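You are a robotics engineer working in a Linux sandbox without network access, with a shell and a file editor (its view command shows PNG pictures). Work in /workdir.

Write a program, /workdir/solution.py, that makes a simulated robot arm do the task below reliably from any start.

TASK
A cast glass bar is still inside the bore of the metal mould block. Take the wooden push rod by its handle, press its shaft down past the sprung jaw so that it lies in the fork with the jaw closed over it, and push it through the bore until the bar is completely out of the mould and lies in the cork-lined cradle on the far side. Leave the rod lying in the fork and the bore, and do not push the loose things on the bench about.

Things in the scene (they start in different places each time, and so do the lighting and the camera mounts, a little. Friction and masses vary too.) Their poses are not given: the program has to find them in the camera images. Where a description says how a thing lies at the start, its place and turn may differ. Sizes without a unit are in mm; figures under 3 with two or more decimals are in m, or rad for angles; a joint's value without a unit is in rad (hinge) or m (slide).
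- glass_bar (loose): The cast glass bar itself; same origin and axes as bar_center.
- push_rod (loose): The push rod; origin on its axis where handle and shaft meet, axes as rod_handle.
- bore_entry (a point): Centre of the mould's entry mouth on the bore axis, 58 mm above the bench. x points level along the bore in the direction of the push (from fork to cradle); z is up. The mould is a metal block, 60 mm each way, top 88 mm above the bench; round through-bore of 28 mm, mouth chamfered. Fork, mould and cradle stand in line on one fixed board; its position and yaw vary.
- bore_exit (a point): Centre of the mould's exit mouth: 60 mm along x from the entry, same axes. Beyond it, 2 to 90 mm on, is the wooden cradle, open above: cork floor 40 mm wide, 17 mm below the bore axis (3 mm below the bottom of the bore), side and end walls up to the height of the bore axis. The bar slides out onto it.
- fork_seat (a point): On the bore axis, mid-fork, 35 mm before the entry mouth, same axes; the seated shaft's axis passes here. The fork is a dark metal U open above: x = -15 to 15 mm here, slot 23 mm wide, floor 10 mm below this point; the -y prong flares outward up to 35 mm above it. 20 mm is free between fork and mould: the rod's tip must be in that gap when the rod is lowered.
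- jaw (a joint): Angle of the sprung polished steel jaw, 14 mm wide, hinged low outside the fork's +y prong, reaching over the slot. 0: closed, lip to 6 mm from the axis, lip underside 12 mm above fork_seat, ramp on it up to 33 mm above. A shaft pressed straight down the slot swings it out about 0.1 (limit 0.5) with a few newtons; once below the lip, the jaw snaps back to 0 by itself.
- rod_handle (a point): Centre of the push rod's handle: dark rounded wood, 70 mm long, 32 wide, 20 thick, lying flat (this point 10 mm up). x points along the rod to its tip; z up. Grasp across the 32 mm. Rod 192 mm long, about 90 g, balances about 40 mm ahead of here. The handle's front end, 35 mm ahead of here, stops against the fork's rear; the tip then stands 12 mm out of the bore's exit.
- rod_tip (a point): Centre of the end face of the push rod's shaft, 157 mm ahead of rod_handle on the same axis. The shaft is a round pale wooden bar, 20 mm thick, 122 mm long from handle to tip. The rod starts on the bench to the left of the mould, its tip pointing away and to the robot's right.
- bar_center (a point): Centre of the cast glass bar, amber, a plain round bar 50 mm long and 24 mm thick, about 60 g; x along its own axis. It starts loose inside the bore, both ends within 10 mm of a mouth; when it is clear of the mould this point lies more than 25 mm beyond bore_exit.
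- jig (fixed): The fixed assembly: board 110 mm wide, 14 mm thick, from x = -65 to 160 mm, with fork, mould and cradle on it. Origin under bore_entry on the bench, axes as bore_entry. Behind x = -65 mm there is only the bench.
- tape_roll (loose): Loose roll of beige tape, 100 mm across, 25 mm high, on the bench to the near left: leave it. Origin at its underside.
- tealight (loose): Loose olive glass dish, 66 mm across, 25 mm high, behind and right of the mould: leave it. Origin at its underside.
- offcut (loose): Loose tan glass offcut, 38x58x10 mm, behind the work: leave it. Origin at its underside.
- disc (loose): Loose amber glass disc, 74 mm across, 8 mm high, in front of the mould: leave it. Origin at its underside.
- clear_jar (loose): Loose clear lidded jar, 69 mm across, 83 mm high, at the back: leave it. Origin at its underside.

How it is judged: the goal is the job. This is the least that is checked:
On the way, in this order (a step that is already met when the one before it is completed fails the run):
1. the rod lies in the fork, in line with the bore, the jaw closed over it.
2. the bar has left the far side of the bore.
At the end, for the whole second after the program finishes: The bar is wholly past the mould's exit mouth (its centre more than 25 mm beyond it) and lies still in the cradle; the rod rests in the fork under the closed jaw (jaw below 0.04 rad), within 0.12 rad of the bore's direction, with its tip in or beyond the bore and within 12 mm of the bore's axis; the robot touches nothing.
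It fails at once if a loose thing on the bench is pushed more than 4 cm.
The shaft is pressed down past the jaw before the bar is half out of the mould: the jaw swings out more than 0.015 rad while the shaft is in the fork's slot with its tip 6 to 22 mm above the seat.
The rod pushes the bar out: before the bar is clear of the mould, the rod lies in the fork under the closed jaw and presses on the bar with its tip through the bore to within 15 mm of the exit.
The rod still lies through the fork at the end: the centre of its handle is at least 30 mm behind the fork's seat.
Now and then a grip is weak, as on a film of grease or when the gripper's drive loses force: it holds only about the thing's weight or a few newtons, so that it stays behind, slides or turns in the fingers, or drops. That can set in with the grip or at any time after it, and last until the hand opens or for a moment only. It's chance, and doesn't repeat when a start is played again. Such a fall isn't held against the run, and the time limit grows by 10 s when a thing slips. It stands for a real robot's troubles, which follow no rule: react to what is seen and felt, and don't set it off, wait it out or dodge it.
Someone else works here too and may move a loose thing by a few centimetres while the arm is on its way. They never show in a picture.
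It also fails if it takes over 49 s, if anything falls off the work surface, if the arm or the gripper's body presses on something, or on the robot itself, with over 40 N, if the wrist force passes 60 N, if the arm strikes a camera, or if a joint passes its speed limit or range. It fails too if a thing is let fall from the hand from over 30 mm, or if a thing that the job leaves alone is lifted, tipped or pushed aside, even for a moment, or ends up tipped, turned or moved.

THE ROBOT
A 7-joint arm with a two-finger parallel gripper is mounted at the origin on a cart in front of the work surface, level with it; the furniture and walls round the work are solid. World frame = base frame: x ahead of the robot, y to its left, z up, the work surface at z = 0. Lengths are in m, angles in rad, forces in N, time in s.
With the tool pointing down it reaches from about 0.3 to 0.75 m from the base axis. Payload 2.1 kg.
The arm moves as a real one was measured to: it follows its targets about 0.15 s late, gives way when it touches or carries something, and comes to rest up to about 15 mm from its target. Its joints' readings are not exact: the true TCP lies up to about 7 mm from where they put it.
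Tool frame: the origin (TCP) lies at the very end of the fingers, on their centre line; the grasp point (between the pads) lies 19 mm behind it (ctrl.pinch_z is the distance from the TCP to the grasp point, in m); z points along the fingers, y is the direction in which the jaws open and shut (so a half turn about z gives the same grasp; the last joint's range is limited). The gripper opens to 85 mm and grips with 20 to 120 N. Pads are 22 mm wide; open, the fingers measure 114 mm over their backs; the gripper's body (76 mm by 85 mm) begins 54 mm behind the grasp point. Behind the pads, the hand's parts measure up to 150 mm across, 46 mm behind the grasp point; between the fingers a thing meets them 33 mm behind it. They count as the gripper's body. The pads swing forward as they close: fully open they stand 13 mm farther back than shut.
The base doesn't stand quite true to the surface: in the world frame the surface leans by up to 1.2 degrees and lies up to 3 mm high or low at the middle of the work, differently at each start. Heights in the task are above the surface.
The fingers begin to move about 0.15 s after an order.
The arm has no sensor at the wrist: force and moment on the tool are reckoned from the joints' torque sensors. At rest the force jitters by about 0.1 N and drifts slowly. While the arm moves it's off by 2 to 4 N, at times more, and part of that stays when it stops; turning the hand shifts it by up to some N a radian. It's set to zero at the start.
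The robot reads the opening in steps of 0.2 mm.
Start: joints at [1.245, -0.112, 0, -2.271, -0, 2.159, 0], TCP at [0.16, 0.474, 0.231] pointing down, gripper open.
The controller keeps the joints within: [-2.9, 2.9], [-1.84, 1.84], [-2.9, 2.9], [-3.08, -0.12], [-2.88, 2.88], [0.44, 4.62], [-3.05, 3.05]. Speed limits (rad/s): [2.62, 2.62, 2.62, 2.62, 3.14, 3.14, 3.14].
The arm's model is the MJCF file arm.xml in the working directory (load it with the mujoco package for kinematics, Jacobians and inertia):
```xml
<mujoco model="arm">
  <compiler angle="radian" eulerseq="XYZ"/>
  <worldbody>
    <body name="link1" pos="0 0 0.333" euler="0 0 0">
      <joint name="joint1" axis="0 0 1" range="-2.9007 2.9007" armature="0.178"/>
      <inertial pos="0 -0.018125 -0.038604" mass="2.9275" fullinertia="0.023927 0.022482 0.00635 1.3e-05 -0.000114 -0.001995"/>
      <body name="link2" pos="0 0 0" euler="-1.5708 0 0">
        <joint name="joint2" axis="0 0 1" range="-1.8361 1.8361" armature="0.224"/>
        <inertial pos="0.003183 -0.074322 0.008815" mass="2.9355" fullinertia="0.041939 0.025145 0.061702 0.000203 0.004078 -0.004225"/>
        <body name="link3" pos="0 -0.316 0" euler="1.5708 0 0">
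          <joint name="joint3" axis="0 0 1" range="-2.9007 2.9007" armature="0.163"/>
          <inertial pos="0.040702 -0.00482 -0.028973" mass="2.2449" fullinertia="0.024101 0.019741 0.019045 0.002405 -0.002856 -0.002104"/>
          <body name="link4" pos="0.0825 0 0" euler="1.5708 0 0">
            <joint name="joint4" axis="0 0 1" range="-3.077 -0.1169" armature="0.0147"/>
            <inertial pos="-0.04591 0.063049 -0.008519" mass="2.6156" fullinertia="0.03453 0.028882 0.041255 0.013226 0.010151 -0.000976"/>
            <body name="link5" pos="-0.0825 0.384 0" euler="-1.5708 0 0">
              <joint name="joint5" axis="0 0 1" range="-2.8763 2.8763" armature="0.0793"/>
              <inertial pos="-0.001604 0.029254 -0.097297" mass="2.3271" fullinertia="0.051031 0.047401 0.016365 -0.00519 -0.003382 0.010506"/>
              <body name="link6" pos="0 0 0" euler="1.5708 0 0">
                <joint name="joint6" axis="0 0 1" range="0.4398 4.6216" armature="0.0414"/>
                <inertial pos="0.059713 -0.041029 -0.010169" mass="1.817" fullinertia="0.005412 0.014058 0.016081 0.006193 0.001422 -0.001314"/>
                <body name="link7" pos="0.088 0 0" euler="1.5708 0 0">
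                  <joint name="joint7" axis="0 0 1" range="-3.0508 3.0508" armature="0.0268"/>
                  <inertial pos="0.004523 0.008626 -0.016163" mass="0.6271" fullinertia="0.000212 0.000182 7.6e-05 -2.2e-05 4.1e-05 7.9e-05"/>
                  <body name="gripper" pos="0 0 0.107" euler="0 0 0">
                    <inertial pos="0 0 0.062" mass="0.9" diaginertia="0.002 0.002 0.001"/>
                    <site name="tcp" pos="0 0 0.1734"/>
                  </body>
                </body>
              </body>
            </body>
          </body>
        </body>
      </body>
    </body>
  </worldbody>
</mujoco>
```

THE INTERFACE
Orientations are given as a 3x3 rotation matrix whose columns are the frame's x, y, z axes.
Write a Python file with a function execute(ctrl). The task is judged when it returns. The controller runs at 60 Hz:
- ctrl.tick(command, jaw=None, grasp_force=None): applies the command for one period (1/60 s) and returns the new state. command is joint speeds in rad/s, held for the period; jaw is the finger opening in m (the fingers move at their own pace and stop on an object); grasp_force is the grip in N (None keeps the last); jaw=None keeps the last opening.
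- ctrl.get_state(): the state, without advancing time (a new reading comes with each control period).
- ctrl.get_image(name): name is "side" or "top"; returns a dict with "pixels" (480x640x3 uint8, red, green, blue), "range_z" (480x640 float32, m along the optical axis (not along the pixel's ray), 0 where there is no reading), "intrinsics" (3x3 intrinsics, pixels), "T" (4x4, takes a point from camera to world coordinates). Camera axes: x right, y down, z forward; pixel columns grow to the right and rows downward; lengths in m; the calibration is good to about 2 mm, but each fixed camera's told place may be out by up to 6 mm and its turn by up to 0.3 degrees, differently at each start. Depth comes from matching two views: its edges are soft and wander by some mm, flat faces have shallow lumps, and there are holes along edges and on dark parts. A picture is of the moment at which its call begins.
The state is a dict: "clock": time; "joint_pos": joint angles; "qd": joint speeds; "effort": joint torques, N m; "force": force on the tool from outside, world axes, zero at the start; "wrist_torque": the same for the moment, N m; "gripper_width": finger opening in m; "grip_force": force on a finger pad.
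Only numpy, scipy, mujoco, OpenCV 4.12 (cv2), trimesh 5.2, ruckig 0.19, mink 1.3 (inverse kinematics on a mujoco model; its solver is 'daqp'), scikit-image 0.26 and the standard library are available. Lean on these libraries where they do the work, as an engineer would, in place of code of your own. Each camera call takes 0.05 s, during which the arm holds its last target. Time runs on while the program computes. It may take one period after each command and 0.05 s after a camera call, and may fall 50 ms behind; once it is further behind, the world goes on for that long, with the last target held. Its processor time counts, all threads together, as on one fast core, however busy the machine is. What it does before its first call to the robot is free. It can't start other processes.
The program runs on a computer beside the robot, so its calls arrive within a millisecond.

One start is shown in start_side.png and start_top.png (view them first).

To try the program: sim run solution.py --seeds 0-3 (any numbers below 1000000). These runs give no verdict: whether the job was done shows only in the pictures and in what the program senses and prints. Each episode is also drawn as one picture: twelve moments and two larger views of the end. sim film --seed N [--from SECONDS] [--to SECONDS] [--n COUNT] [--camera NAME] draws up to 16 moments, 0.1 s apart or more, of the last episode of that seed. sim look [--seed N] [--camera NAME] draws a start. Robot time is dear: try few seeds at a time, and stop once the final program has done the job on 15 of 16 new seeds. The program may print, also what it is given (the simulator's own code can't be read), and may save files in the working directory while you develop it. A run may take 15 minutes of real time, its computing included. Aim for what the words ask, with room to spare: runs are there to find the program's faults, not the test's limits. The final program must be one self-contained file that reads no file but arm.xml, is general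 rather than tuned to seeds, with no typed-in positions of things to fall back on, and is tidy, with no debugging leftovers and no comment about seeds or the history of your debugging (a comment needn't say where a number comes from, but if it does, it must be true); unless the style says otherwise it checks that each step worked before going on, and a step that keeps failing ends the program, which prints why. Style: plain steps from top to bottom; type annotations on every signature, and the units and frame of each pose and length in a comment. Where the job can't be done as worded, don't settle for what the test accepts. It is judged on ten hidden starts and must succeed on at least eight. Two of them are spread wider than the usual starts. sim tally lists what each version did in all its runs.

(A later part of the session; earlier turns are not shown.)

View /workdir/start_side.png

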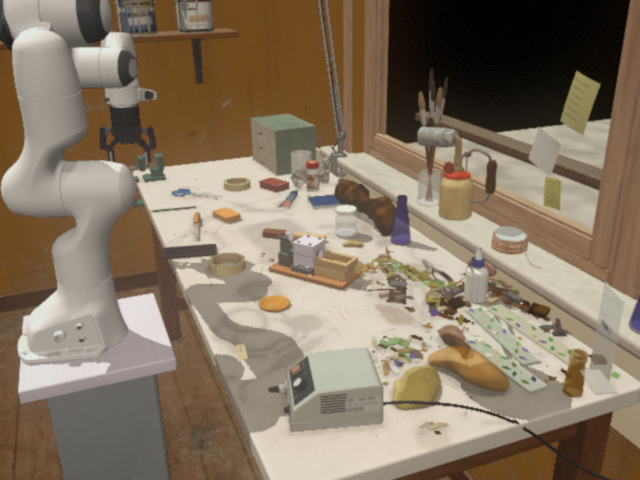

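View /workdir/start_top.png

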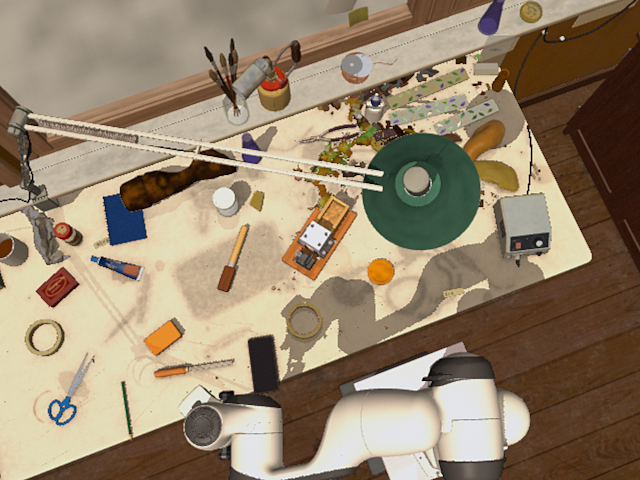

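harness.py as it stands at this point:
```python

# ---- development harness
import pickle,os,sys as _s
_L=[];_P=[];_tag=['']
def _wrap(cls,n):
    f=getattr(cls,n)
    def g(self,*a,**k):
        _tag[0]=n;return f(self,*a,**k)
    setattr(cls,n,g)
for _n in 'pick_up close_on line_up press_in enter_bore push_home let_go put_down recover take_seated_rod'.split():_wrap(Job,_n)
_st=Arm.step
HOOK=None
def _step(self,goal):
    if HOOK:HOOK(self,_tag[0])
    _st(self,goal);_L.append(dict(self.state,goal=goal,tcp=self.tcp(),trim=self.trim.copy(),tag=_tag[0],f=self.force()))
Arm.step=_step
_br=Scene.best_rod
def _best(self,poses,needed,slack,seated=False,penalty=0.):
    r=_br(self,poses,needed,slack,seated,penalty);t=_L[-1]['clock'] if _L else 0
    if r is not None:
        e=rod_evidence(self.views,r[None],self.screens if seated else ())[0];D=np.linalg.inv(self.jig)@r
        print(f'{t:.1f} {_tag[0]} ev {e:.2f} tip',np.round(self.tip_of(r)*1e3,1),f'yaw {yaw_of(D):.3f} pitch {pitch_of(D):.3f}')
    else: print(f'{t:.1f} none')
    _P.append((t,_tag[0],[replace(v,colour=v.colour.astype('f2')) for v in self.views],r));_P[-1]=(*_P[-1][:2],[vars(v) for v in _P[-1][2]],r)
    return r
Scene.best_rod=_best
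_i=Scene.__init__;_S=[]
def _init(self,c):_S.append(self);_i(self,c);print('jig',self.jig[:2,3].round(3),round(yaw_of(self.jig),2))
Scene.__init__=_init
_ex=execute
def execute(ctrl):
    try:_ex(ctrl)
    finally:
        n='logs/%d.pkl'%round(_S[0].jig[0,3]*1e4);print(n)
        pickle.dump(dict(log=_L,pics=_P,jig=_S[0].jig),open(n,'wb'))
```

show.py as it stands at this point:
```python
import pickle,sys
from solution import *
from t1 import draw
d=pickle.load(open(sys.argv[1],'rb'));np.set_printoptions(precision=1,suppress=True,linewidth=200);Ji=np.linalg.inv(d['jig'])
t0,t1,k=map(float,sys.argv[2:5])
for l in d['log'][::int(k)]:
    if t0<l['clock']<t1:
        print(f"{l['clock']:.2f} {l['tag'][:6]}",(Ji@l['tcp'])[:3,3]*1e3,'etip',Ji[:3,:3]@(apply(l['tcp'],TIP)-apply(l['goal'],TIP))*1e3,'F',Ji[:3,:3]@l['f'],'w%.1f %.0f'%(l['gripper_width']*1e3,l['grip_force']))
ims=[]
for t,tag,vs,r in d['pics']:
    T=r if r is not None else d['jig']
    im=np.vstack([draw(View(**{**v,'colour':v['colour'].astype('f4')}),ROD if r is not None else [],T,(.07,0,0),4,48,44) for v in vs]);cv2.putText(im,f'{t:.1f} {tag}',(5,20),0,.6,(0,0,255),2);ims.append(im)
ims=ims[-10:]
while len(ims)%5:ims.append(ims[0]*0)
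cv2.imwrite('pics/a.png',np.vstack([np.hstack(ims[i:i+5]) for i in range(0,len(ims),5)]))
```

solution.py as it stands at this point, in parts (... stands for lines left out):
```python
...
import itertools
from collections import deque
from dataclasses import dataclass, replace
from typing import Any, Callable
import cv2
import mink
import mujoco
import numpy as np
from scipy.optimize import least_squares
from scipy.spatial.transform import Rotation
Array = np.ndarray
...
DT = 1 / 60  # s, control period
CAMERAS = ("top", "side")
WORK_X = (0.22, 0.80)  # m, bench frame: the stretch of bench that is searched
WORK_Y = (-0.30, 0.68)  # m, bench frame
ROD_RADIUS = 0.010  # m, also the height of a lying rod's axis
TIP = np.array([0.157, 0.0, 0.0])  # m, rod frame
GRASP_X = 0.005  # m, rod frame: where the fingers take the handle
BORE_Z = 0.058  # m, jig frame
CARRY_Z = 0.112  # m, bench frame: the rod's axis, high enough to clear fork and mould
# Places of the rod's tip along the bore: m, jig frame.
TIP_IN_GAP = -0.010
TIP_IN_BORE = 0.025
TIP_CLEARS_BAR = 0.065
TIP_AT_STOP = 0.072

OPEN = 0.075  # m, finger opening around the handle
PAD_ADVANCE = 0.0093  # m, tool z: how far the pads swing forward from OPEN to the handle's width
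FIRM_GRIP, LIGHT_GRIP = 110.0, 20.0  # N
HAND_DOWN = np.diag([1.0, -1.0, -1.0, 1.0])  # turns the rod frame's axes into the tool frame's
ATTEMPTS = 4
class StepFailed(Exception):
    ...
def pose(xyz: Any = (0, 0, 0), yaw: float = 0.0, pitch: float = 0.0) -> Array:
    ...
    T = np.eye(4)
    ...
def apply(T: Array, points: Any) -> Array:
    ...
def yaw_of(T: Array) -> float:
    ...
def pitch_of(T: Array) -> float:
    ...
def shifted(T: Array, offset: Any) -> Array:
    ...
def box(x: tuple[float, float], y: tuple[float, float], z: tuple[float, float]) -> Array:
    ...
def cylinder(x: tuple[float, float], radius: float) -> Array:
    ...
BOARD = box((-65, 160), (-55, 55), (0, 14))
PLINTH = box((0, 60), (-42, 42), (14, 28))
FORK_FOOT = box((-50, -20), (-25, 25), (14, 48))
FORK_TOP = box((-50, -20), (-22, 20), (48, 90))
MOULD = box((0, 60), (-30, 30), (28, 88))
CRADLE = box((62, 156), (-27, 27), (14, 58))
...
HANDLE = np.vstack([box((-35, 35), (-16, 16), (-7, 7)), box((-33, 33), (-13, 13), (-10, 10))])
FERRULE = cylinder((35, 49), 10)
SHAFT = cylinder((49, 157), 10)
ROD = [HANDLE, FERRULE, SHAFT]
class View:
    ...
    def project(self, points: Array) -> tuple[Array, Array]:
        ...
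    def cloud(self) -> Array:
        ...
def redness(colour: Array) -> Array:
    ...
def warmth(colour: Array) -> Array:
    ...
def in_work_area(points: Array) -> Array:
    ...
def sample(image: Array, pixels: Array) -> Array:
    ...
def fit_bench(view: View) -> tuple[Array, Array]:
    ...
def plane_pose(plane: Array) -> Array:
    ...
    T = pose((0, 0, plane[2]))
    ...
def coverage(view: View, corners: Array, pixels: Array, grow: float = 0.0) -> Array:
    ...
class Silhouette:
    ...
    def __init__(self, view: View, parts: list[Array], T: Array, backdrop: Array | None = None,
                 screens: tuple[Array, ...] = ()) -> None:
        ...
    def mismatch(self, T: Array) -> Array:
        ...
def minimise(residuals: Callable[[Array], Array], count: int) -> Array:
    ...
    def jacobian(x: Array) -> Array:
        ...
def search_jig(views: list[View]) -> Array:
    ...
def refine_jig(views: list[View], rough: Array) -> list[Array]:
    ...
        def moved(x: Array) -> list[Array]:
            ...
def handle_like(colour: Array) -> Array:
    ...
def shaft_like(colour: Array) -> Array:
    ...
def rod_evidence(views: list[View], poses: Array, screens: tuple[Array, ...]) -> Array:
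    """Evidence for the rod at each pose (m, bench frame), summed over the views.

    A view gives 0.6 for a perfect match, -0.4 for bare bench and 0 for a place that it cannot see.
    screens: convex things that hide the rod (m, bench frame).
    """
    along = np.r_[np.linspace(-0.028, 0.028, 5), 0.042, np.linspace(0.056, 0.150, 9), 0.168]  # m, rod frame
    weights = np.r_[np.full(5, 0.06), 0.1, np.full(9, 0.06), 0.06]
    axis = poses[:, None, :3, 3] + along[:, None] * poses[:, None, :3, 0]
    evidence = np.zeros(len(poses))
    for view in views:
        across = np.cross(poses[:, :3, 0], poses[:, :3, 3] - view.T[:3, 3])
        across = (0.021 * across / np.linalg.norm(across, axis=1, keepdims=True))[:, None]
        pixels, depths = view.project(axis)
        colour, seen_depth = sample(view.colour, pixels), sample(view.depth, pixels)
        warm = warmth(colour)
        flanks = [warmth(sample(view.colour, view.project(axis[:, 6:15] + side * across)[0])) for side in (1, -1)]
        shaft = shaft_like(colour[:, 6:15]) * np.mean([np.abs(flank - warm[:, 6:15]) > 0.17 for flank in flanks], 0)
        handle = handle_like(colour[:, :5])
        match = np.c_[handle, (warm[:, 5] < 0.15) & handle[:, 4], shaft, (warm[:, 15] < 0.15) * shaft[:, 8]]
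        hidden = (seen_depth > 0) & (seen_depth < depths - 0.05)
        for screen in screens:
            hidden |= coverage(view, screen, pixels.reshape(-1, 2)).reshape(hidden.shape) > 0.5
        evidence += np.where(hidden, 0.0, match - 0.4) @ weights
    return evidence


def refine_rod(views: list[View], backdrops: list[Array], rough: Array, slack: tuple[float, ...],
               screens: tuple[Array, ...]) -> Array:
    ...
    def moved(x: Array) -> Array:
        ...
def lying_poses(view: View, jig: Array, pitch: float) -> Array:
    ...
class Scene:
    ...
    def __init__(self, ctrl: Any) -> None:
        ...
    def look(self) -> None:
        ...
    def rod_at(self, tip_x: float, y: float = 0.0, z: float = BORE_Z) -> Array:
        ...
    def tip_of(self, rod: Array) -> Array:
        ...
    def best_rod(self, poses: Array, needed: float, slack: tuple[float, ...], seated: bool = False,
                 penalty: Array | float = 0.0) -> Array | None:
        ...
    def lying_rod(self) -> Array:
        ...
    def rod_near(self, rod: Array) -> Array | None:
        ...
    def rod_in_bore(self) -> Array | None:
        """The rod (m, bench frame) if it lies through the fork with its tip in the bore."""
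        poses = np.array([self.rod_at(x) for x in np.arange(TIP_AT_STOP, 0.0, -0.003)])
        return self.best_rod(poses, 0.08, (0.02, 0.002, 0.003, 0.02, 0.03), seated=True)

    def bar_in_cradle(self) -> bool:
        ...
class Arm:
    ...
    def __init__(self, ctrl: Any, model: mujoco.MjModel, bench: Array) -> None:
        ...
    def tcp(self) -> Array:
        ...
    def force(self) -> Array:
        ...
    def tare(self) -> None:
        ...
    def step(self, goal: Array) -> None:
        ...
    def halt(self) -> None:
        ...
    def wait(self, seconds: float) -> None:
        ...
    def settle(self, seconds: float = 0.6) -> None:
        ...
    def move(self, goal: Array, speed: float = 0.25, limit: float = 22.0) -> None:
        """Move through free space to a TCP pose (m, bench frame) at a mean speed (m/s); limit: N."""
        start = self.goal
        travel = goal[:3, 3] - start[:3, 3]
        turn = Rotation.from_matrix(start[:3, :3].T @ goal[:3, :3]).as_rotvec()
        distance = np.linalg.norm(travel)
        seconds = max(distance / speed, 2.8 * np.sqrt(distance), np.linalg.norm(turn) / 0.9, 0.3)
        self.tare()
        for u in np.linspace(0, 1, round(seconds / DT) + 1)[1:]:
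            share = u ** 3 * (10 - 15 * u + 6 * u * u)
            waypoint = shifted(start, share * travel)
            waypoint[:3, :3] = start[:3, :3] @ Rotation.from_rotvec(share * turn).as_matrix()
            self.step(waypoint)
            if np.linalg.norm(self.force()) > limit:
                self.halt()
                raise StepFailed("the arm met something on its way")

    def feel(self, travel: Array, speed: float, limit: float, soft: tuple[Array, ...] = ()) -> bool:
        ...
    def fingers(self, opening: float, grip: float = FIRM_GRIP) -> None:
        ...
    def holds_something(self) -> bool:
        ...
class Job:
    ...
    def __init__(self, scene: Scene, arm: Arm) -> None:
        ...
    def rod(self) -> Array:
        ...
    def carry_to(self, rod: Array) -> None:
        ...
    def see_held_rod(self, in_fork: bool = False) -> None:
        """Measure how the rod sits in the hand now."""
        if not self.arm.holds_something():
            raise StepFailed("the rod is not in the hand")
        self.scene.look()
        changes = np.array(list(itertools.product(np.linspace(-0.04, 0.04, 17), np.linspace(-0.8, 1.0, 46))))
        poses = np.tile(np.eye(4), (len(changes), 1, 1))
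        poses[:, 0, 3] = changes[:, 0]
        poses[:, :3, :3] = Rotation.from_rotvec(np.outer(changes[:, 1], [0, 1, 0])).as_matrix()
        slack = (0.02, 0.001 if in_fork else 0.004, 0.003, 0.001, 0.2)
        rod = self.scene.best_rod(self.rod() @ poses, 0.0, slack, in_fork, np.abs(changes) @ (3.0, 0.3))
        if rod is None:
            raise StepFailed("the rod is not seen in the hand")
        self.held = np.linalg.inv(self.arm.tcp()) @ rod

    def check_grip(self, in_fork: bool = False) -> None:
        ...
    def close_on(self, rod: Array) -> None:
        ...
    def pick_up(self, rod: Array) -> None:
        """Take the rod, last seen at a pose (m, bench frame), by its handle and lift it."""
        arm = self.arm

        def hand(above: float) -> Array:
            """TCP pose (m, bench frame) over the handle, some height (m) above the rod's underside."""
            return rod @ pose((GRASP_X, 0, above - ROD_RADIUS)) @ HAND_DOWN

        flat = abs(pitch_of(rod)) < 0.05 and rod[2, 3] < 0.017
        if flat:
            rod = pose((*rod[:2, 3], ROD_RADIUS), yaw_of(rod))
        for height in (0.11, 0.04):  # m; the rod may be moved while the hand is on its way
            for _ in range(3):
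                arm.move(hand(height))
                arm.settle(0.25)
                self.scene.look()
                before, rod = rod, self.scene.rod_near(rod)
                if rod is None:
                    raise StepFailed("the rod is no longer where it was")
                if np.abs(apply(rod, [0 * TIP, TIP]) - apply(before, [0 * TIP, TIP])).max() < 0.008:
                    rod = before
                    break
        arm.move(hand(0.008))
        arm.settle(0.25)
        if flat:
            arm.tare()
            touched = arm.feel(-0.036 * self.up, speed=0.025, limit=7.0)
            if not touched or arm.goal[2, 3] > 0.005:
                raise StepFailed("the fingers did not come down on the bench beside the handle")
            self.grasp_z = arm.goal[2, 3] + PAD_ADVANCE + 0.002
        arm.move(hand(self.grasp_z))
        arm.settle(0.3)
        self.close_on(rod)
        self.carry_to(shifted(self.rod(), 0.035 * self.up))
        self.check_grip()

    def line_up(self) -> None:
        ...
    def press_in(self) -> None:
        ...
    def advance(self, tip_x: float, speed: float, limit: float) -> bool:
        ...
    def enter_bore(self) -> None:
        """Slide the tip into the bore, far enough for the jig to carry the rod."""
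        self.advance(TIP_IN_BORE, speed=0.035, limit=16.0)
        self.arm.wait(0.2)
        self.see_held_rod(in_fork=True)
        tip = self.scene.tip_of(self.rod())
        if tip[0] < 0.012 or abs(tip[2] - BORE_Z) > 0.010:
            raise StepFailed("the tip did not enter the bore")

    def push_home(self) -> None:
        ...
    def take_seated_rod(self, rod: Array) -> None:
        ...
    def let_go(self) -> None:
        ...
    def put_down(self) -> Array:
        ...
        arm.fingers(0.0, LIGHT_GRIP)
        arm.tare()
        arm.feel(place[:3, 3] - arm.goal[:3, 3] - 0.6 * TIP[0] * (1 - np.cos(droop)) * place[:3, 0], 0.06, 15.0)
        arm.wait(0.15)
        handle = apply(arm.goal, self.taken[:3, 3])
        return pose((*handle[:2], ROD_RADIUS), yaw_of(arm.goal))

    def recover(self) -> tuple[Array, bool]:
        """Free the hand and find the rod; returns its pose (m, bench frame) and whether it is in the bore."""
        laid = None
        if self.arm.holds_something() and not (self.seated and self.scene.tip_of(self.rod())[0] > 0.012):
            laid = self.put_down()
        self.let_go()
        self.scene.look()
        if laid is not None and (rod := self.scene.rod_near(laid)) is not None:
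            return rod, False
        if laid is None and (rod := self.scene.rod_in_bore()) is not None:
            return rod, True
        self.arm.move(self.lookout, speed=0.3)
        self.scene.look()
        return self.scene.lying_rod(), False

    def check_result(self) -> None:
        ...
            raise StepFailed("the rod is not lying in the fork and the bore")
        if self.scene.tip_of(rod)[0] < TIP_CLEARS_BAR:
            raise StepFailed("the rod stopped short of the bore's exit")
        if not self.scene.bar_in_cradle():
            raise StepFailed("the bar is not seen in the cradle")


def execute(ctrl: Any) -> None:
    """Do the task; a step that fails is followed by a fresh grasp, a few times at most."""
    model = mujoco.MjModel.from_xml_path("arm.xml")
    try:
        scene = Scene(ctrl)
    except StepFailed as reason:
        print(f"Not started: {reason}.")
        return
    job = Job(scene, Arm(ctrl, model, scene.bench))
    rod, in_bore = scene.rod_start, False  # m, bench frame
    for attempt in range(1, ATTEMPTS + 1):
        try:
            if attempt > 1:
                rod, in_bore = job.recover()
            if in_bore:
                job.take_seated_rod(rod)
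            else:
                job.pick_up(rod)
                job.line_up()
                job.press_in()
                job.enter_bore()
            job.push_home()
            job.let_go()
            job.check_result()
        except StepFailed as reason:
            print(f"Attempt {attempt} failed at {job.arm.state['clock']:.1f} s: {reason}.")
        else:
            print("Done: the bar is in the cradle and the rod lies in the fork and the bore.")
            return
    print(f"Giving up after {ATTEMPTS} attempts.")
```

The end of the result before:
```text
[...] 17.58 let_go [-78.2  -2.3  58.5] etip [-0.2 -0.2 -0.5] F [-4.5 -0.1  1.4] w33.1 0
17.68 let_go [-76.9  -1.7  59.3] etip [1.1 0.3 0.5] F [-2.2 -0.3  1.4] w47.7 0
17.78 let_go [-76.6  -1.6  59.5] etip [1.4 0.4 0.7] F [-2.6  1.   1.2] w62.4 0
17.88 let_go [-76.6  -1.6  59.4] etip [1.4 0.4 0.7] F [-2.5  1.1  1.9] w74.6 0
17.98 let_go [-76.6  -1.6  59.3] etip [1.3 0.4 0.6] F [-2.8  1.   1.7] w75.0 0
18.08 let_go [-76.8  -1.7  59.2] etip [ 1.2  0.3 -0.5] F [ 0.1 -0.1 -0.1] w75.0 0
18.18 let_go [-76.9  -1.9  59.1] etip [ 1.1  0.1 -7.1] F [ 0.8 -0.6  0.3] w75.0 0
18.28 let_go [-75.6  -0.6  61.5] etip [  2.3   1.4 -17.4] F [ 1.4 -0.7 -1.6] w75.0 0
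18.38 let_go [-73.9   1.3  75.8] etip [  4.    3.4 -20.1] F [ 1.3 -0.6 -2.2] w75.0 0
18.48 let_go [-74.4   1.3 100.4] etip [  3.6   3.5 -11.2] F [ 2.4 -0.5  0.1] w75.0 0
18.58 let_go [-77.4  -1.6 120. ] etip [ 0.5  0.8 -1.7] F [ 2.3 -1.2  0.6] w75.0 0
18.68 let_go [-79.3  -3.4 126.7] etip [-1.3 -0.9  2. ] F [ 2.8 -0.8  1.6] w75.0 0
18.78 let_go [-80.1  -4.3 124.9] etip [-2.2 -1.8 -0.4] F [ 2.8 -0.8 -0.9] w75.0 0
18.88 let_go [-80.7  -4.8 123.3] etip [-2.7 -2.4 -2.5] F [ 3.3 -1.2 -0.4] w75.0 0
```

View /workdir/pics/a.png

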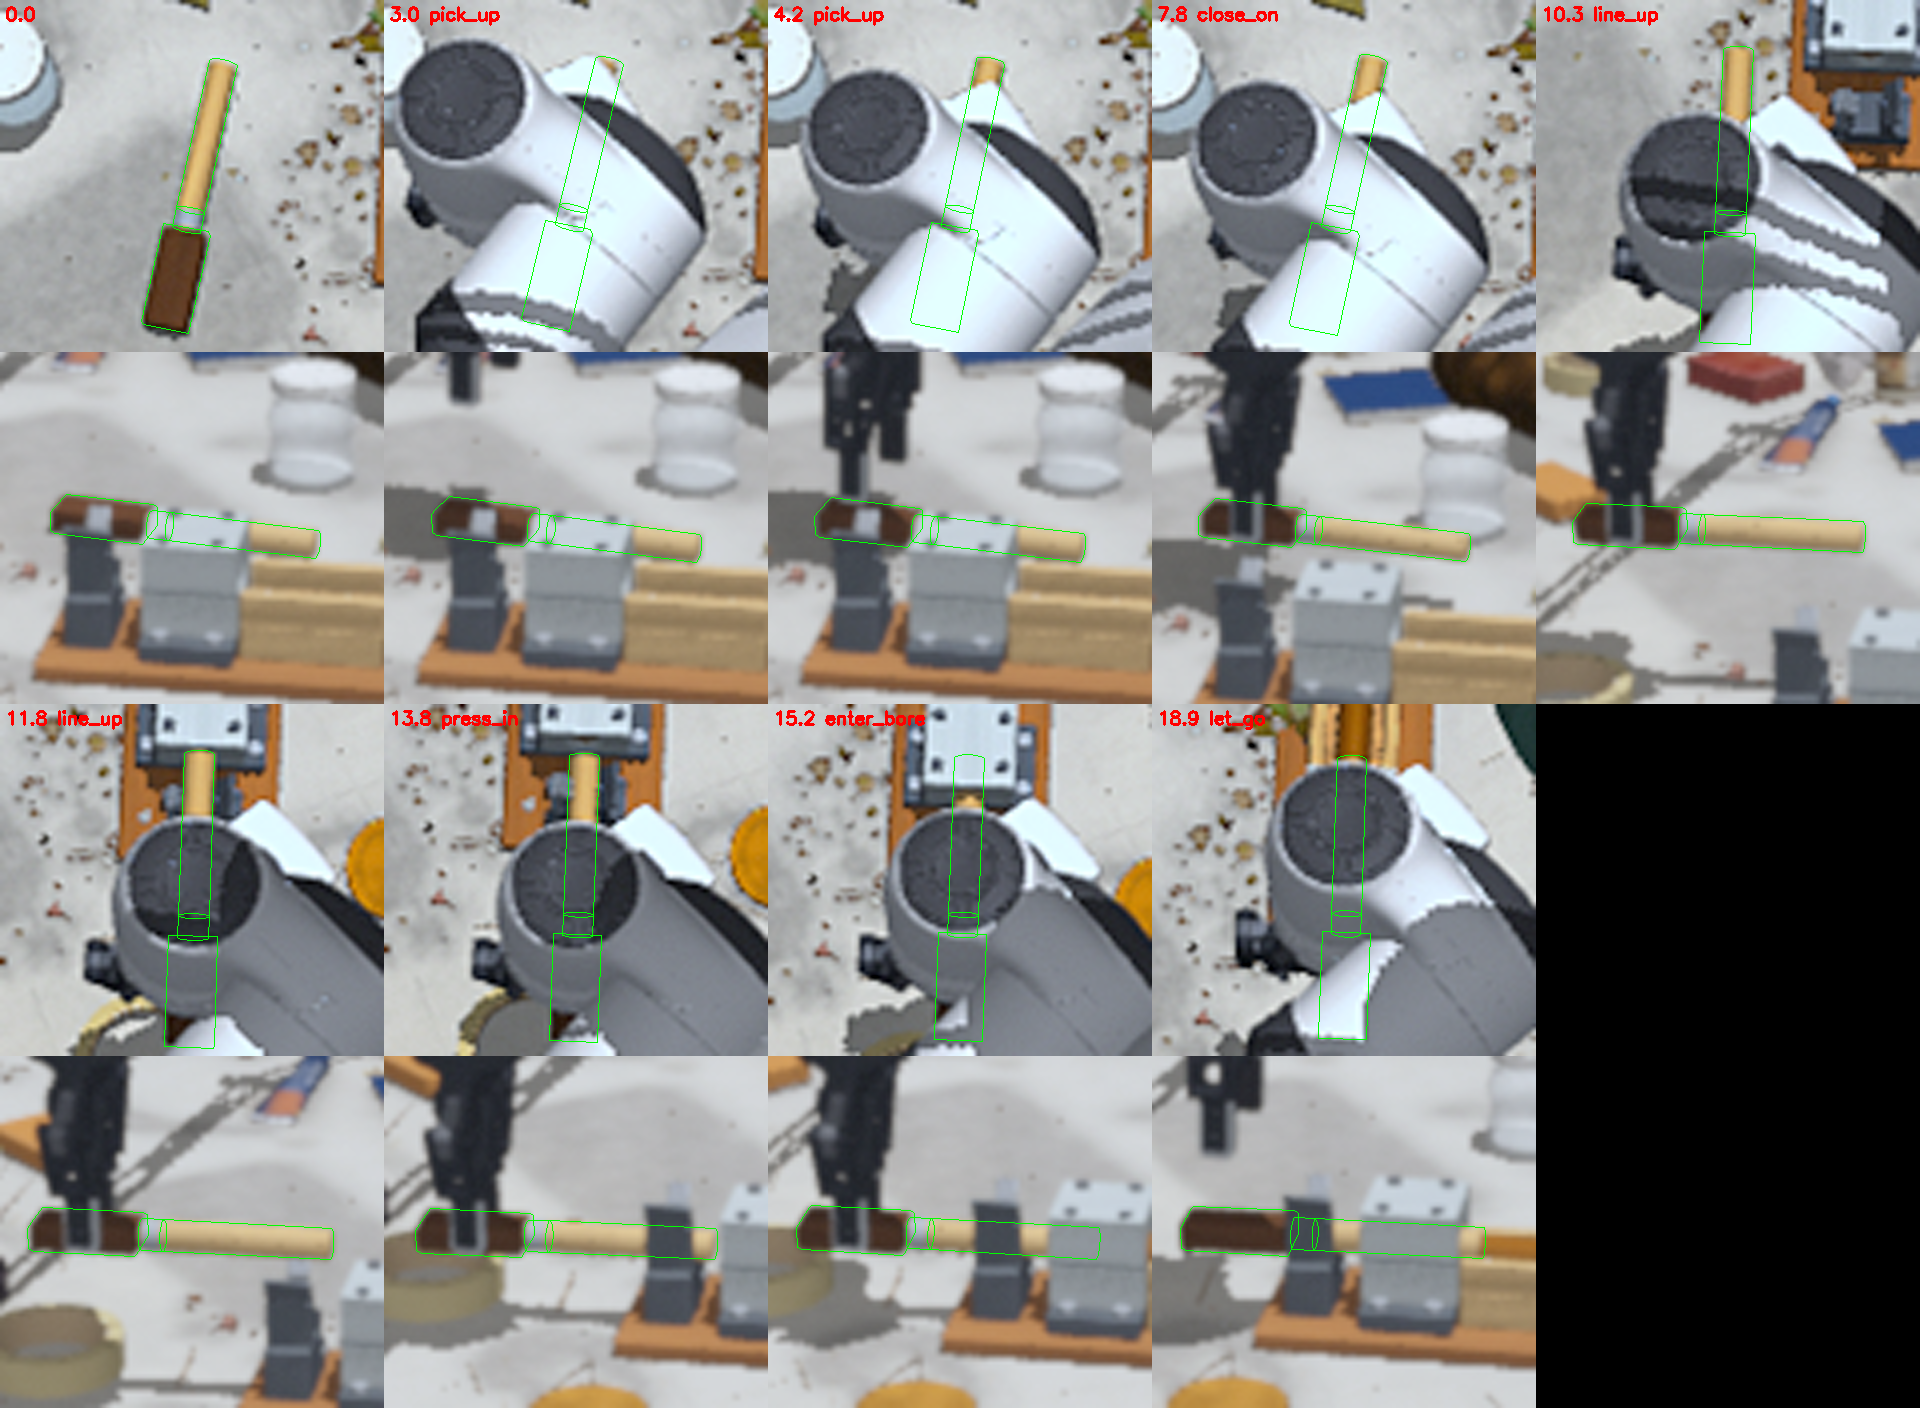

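```bash
cd /workdir; rm logs/*; python - <<'E'
s=open('solution.py').read()
def rep(a,b):
    global s
    assert s.count(a)==1,a
    s=s.replace(a,b)
rep("2.8 * np.sqrt(distance), np.linalg.norm(turn) / 0.9, 0.3)","3.8 * np.sqrt(distance), np.linalg.norm(turn) / 0.9, 0.35)")
rep("""        hidden = (seen_depth > 0) & (seen_depth < depths - 0.05)
""","""        hidden = (seen_depth > 0) & (seen_depth < depths - 0.05)
        hidden |= (colour[..., 1] < 0.3) & (warm < 0.15)  # the black fingers
""")
rep("arm.move(hand(0.008))","arm.move(hand(0.010))")
rep("-0.036 * self.up","-0.038 * self.up");rep("arm.goal[2, 3] > 0.005","arm.goal[2, 3] > 0.006")
rep("""        rod = self.scene.best_rod(self.rod() @ poses, 0.0, slack, in_fork, np.abs(changes) @ (3.0, 0.3))
""","""        needed = -0.03 if in_fork else 0.1  # the jig can hide most of a seated rod
        rod = self.scene.best_rod(self.rod() @ poses, needed, slack, in_fork, np.abs(changes) @ (3.0, 0.3))
""")
rep("""        return self.best_rod(poses, 0.08, (0.02, 0.002, 0.003, 0.02, 0.03), seated=True)
""","""        rod = self.best_rod(poses, 0.12, (0.02, 0.002, 0.003, 0.02, 0.03), seated=True)
        if rod is None or np.linalg.norm(self.tip_of(rod)[1:] - (0, BORE_Z)) > 0.010:
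            return None
        return rod
""")
a=s.index("    def recover");b=s.index("def execute")
s=s[:a]+'''    def stand_back(self) -> None:
        """Take the empty hand out of both cameras' way and look."""
        self.arm.move(self.lookout, speed=0.3)
        self.scene.look()

    def recover(self) -> tuple[Array, bool]:
        """Free the hand and find the rod; returns its pose (m, bench frame) and whether it is in the bore."""
        jig_carries_rod = self.seated and self.scene.tip_of(self.rod())[0] > TIP_SUPPORTED
        if self.arm.holds_something() and not jig_carries_rod:
            laid = self.put_down()
            self.let_go()
            self.scene.look()
            if (rod := self.scene.rod_near(laid)) is not None:
                return rod, False
        elif self.arm.jaw != OPEN or self.arm.goal[2, 3] < CARRY_Z:
            self.let_go()
        self.stand_back()
        if (rod := self.scene.rod_in_bore()) is not None:
            return rod, True
        return self.scene.lying_rod(), False

    def check_rod_home(self) -> None:
        """Check that the released rod lies in fork and bore, its tip well past the exit."""
        self.stand_back()
        rod = self.scene.rod_in_bore()
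        if rod is None:
            raise StepFailed("the rod is not lying in the fork and the bore")
        if self.scene.tip_of(rod)[0] < TIP_CLEARS_BAR:
            raise StepFailed("the rod stopped short")


'''+s[b:]
rep("job.check_result()","job.check_rod_home()")
rep("""        else:
            print("Done: the bar is in the cradle and the rod lies in the fork and the bore.")
            return
""","""            continue
        if scene.bar_in_cradle():
            print("Done: the bar is in the cradle and the rod lies in the fork and the bore.")
        else:
            print("Stopped: the rod is pushed home, but the bar is not seen in the cradle.")
        return
""")
rep("if tip[0] < 0.012 or","if tip[0] < TIP_SUPPORTED or")
rep("TIP_IN_BORE = 0.025\n","TIP_SUPPORTED = 0.012  # from here on the jig alone can carry the rod\nTIP_IN_BORE = 0.025\n")
open('solution.py','w').write(s)
h=open('harness.py').read()
h=h.replace("colour=v.colour.astype('f2'))","colour=np.clip(v.colour*150,1,255).astype('u1'),depth=v.depth.astype('f2'))").replace("pics=_P,","pics=_P[-18:],").replace("take_seated_rod'","take_seated_rod stand_back'")
h=h.replace("_ex=execute","np.set_printoptions(suppress=True)\n_ex=execute")
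open('harness.py','w').write(h)
E
sed -i "s/.astype('f4')}/.astype('f4')\/150}/" show.py
cat solution.py harness.py > dev.py && sim run dev.py --seeds 3-8
```

```text
seed 3: ran (25.52 s, 1.18 s of it while the program computed)
  peaks (forces smoothed over 0.04 s; joint_speed as a share of its limit): {'wrist_N': 12.22, 'joint_speed': 0.3}; upsets: ['push_rod was moved 25 mm at 1.8 s']
  printed:
    0.0  ev 1.07 tip [  5.5 252.4   7.9] yaw 0.358 pitch 0.001
    jig [0.452 0.172] -0.74
    3.3 pick_up ev 0.42 tip [-16.6 254.9   9.8] yaw 0.346 pitch 0.000
    4.3 pick_up ev 0.67 tip [-19.4 259.3   7.6] yaw 0.363 pitch 0.003
    5.6 pick_up ev 0.52 tip [-19.3 259.1   8.3] yaw 0.359 pitch 0.002
    10.0 close_on ev 0.60 tip [-18.6 253.   44.7] yaw 0.347 pitch -0.010
    13.0 line_up ev 0.66 tip [-10.6  81.9 116.1] yaw -0.007 pitch -0.003
    14.4 line_up ev 0.54 tip [ -9.7  -0.8 109.6] yaw 0.000 pitch -0.001
    16.4 press_in ev 0.41 tip [-8.  -2.1 58.7] yaw 0.001 pitch -0.000
    17.7 enter_bore ev 0.31 tip [25.5 -2.2 58.9] yaw 0.002 pitch 0.001
    23.8 stand_back ev 0.28 tip [70.3 -1.6 56.8] yaw -0.032 pitch 0.003
    Done: the bar is in the cradle and the rod lies in the fork and the bore.
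    logs/4523.pkl
seed 4: ran (25.1 s, 1.38 s of it while the program computed)
  peaks (forces smoothed over 0.04 s; joint_speed as a share of its limit): {'wrist_N': 10.42, 'joint_speed': 0.29}
  printed:
    0.0  ev 0.79 tip [-72.2 135.1   8.1] yaw 0.245 pitch 0.006
    jig [0.569 0.11 ] -0.69
    3.7 pick_up ev 0.52 tip [-74.5 134.3   9.7] yaw 0.277 pitch -0.000
    5.2 pick_up ev 0.61 tip [-74.4 134.7   9.7] yaw 0.283 pitch 0.001
    9.7 close_on ev 0.64 tip [-75.7 130.   44.2] yaw 0.247 pitch 0.006
    12.1 line_up ev 0.54 tip [-10.7  79.6  96.4] yaw -0.007 pitch 0.090
    13.8 line_up ev 0.67 tip [-10.9  -1.1 110.6] yaw -0.000 pitch -0.005
    15.9 press_in ev 0.21 tip [-8.8 -0.  56.8] yaw -0.000 pitch -0.005
    17.3 enter_bore ev 0.19 tip [26.7 -0.2 58.9] yaw 0.001 pitch -0.015
    23.6 stand_back ev 0.10 tip [71.5 -0.9 54.9] yaw -0.013 pitch 0.014
    Done: the bar is in the cradle and the rod lies in the fork and the bore.
    logs/5695.pkl
seed 5: ran (26.35 s, 1.83 s of it while the program computed)
  peaks (forces smoothed over 0.04 s; joint_speed as a share of its limit): {'wrist_N': 11.27, 'joint_speed': 0.45}
  printed:
    0.0  ev 0.86 tip [-223.7   89.6    6.8] yaw 0.050 pitch 0.016
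    jig [0.578 0.136] -0.92
    4.1 pick_up ev 0.66 tip [-225.2   89.1    7.8] yaw 0.042 pitch 0.002
    5.4 pick_up ev 0.66 tip [-225.3   89.3    7.8] yaw 0.044 pitch 0.002
    10.0 close_on ev 0.50 tip [-225.1   81.1   30.9] yaw 0.050 pitch 0.103
    13.2 line_up ev 0.56 tip [-12.3  83.5 113.6] yaw 0.000 pitch -0.026
    15.0 line_up ev 0.62 tip [-10.4  -0.  108.8] yaw 0.001 pitch 0.013
    17.0 press_in ev 0.10 tip [-7.6  0.7 56.7] yaw 0.001 pitch 0.011
    18.3 enter_bore ev 0.18 tip [24.6  0.5 60. ] yaw 0.000 pitch -0.002
    24.8 stand_back ev 0.28 tip [72.4  2.  58.6] yaw 0.002 pitch -0.010
    Done: the bar is in the cradle and the rod lies in the fork and the bore.
    logs/5780.pkl
seed 6: ran (25.36 s, 0.57 s of it while the program computed)
  peaks (forces smoothed over 0.04 s; joint_speed as a share of its limit): {'wrist_N': 9.01, 'joint_speed': 0.42}
  printed:
    0.0  ev 1.20 tip [-174.1  299.1    9. ] yaw 0.152 pitch 0.001
    jig [0.465 0.038] -0.87
    3.0 pick_up ev 0.82 tip [-174.   299.1    8.8] yaw 0.137 pitch -0.003
    4.3 pick_up ev 0.78 tip [-174.1  299.2    8.8] yaw 0.138 pitch -0.003
    9.0 close_on ev 0.72 tip [-173.7  295.9   36.4] yaw 0.151 pitch 0.063
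    12.5 line_up ev 0.65 tip [-13.1  84.8 112.8] yaw 0.000 pitch 0.003
    14.3 line_up ev 0.67 tip [-11.8  -0.5 109.6] yaw 0.000 pitch -0.006
    16.4 press_in ev 0.18 tip [-8.9  0.9 58.3] yaw 0.000 pitch -0.018
    17.7 enter_bore ev -0.00 tip [27.3  0.7 59.8] yaw 0.001 pitch -0.018
    24.0 stand_back ev 0.25 tip [74.6 -1.3 61.9] yaw -0.011 pitch -0.024
    Done: the bar is in the cradle and the rod lies in the fork and the bore.
    logs/4655.pkl
seed 7: ran (25.79 s, 0.78 s of it while the program computed)
  peaks (forces smoothed over 0.04 s; joint_speed as a share of its limit): {'wrist_N': 11.72, 'joint_speed': 0.4}
  printed:
    0.0  ev 1.04 tip [-260.4  176.7    9.1] yaw 0.187 pitch 0.005
    jig [0.631 0.052] -0.95
    3.0 pick_up ev 0.66 tip [-261.9  176.6    9.2] yaw 0.192 pitch -0.001
    4.3 pick_up ev 0.62 tip [-261.9  176.6    9.2] yaw 0.195 pitch -0.001
    8.9 close_on ev 0.64 tip [-261.9  172.9   46.1] yaw 0.188 pitch 0.007
    12.4 line_up ev 0.39 tip [-13.   85.1 112.5] yaw 0.001 pitch 0.002
    14.2 line_up ev 0.34 tip [-10.6  -1.4 109. ] yaw 0.000 pitch -0.000
    16.3 press_in ev -0.00 tip [-5.8  0.6 57.6] yaw 0.000 pitch -0.005
    17.6 enter_bore ev -0.04 tip [25.7  0.4 58.9] yaw -0.000 pitch -0.004
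    24.1 stand_back ev 0.28 tip [72.8  1.5 58.9] yaw 0.001 pitch -0.006
    Done: the bar is in the cradle and the rod lies in the fork and the bore.
    logs/6313.pkl
seed 8: ran (25.79 s, 1.09 s of it while the program computed)
  peaks (forces smoothed over 0.04 s; joint_speed as a share of its limit): {'wrist_N': 12.81, 'joint_speed': 0.4}; upsets: ['push_rod was moved 16 mm at 2.3 s']
  printed:
    0.0  ev 0.60 tip [-56.8 131.7   7.6] yaw -0.145 pitch 0.008
    jig [0.512 0.132] -0.63
    3.5 pick_up ev 0.36 tip [-58. 148.   8.] yaw -0.135 pitch 0.004
    4.4 pick_up ev 0.39 tip [-58.2 147.9   7.4] yaw -0.141 pitch 0.006
    5.7 pick_up ev 0.37 tip [-57.9 148.5   7.3] yaw -0.133 pitch 0.005
    10.1 close_on ev 0.49 tip [-61.2 138.   32.1] yaw -0.134 pitch 0.087
    12.9 line_up ev 0.40 tip [-12.3  82.8 113.2] yaw 0.002 pitch 0.001
    14.7 line_up ev 0.64 tip [-11.5  -0.7 110.1] yaw 0.001 pitch 0.002
    16.8 press_in ev 0.36 tip [-10.1  -0.   57.5] yaw 0.000 pitch -0.008
    18.1 enter_bore ev 0.07 tip [27.5 -0.1 58.1] yaw 0.002 pitch -0.008
    24.3 stand_back ev 0.17 tip [71.  -0.9 53.8] yaw -0.008 pitch 0.024
    Done: the bar is in the cradle and the rod lies in the fork and the bore.
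    logs/5125.pkl
seed 3 drawn, picture: /workdir/pics/film_17_3.png
seed 4 drawn, picture: /workdir/pics/film_17_4.png
seed 5 drawn, picture: /workdir/pics/film_17_5.png
seed 6 drawn, picture: /workdir/pics/film_17_6.png
seed 7 drawn, picture: /workdir/pics/film_17_7.png
seed 8 drawn, picture: /workdir/pics/film_17_8.png
6 run
```

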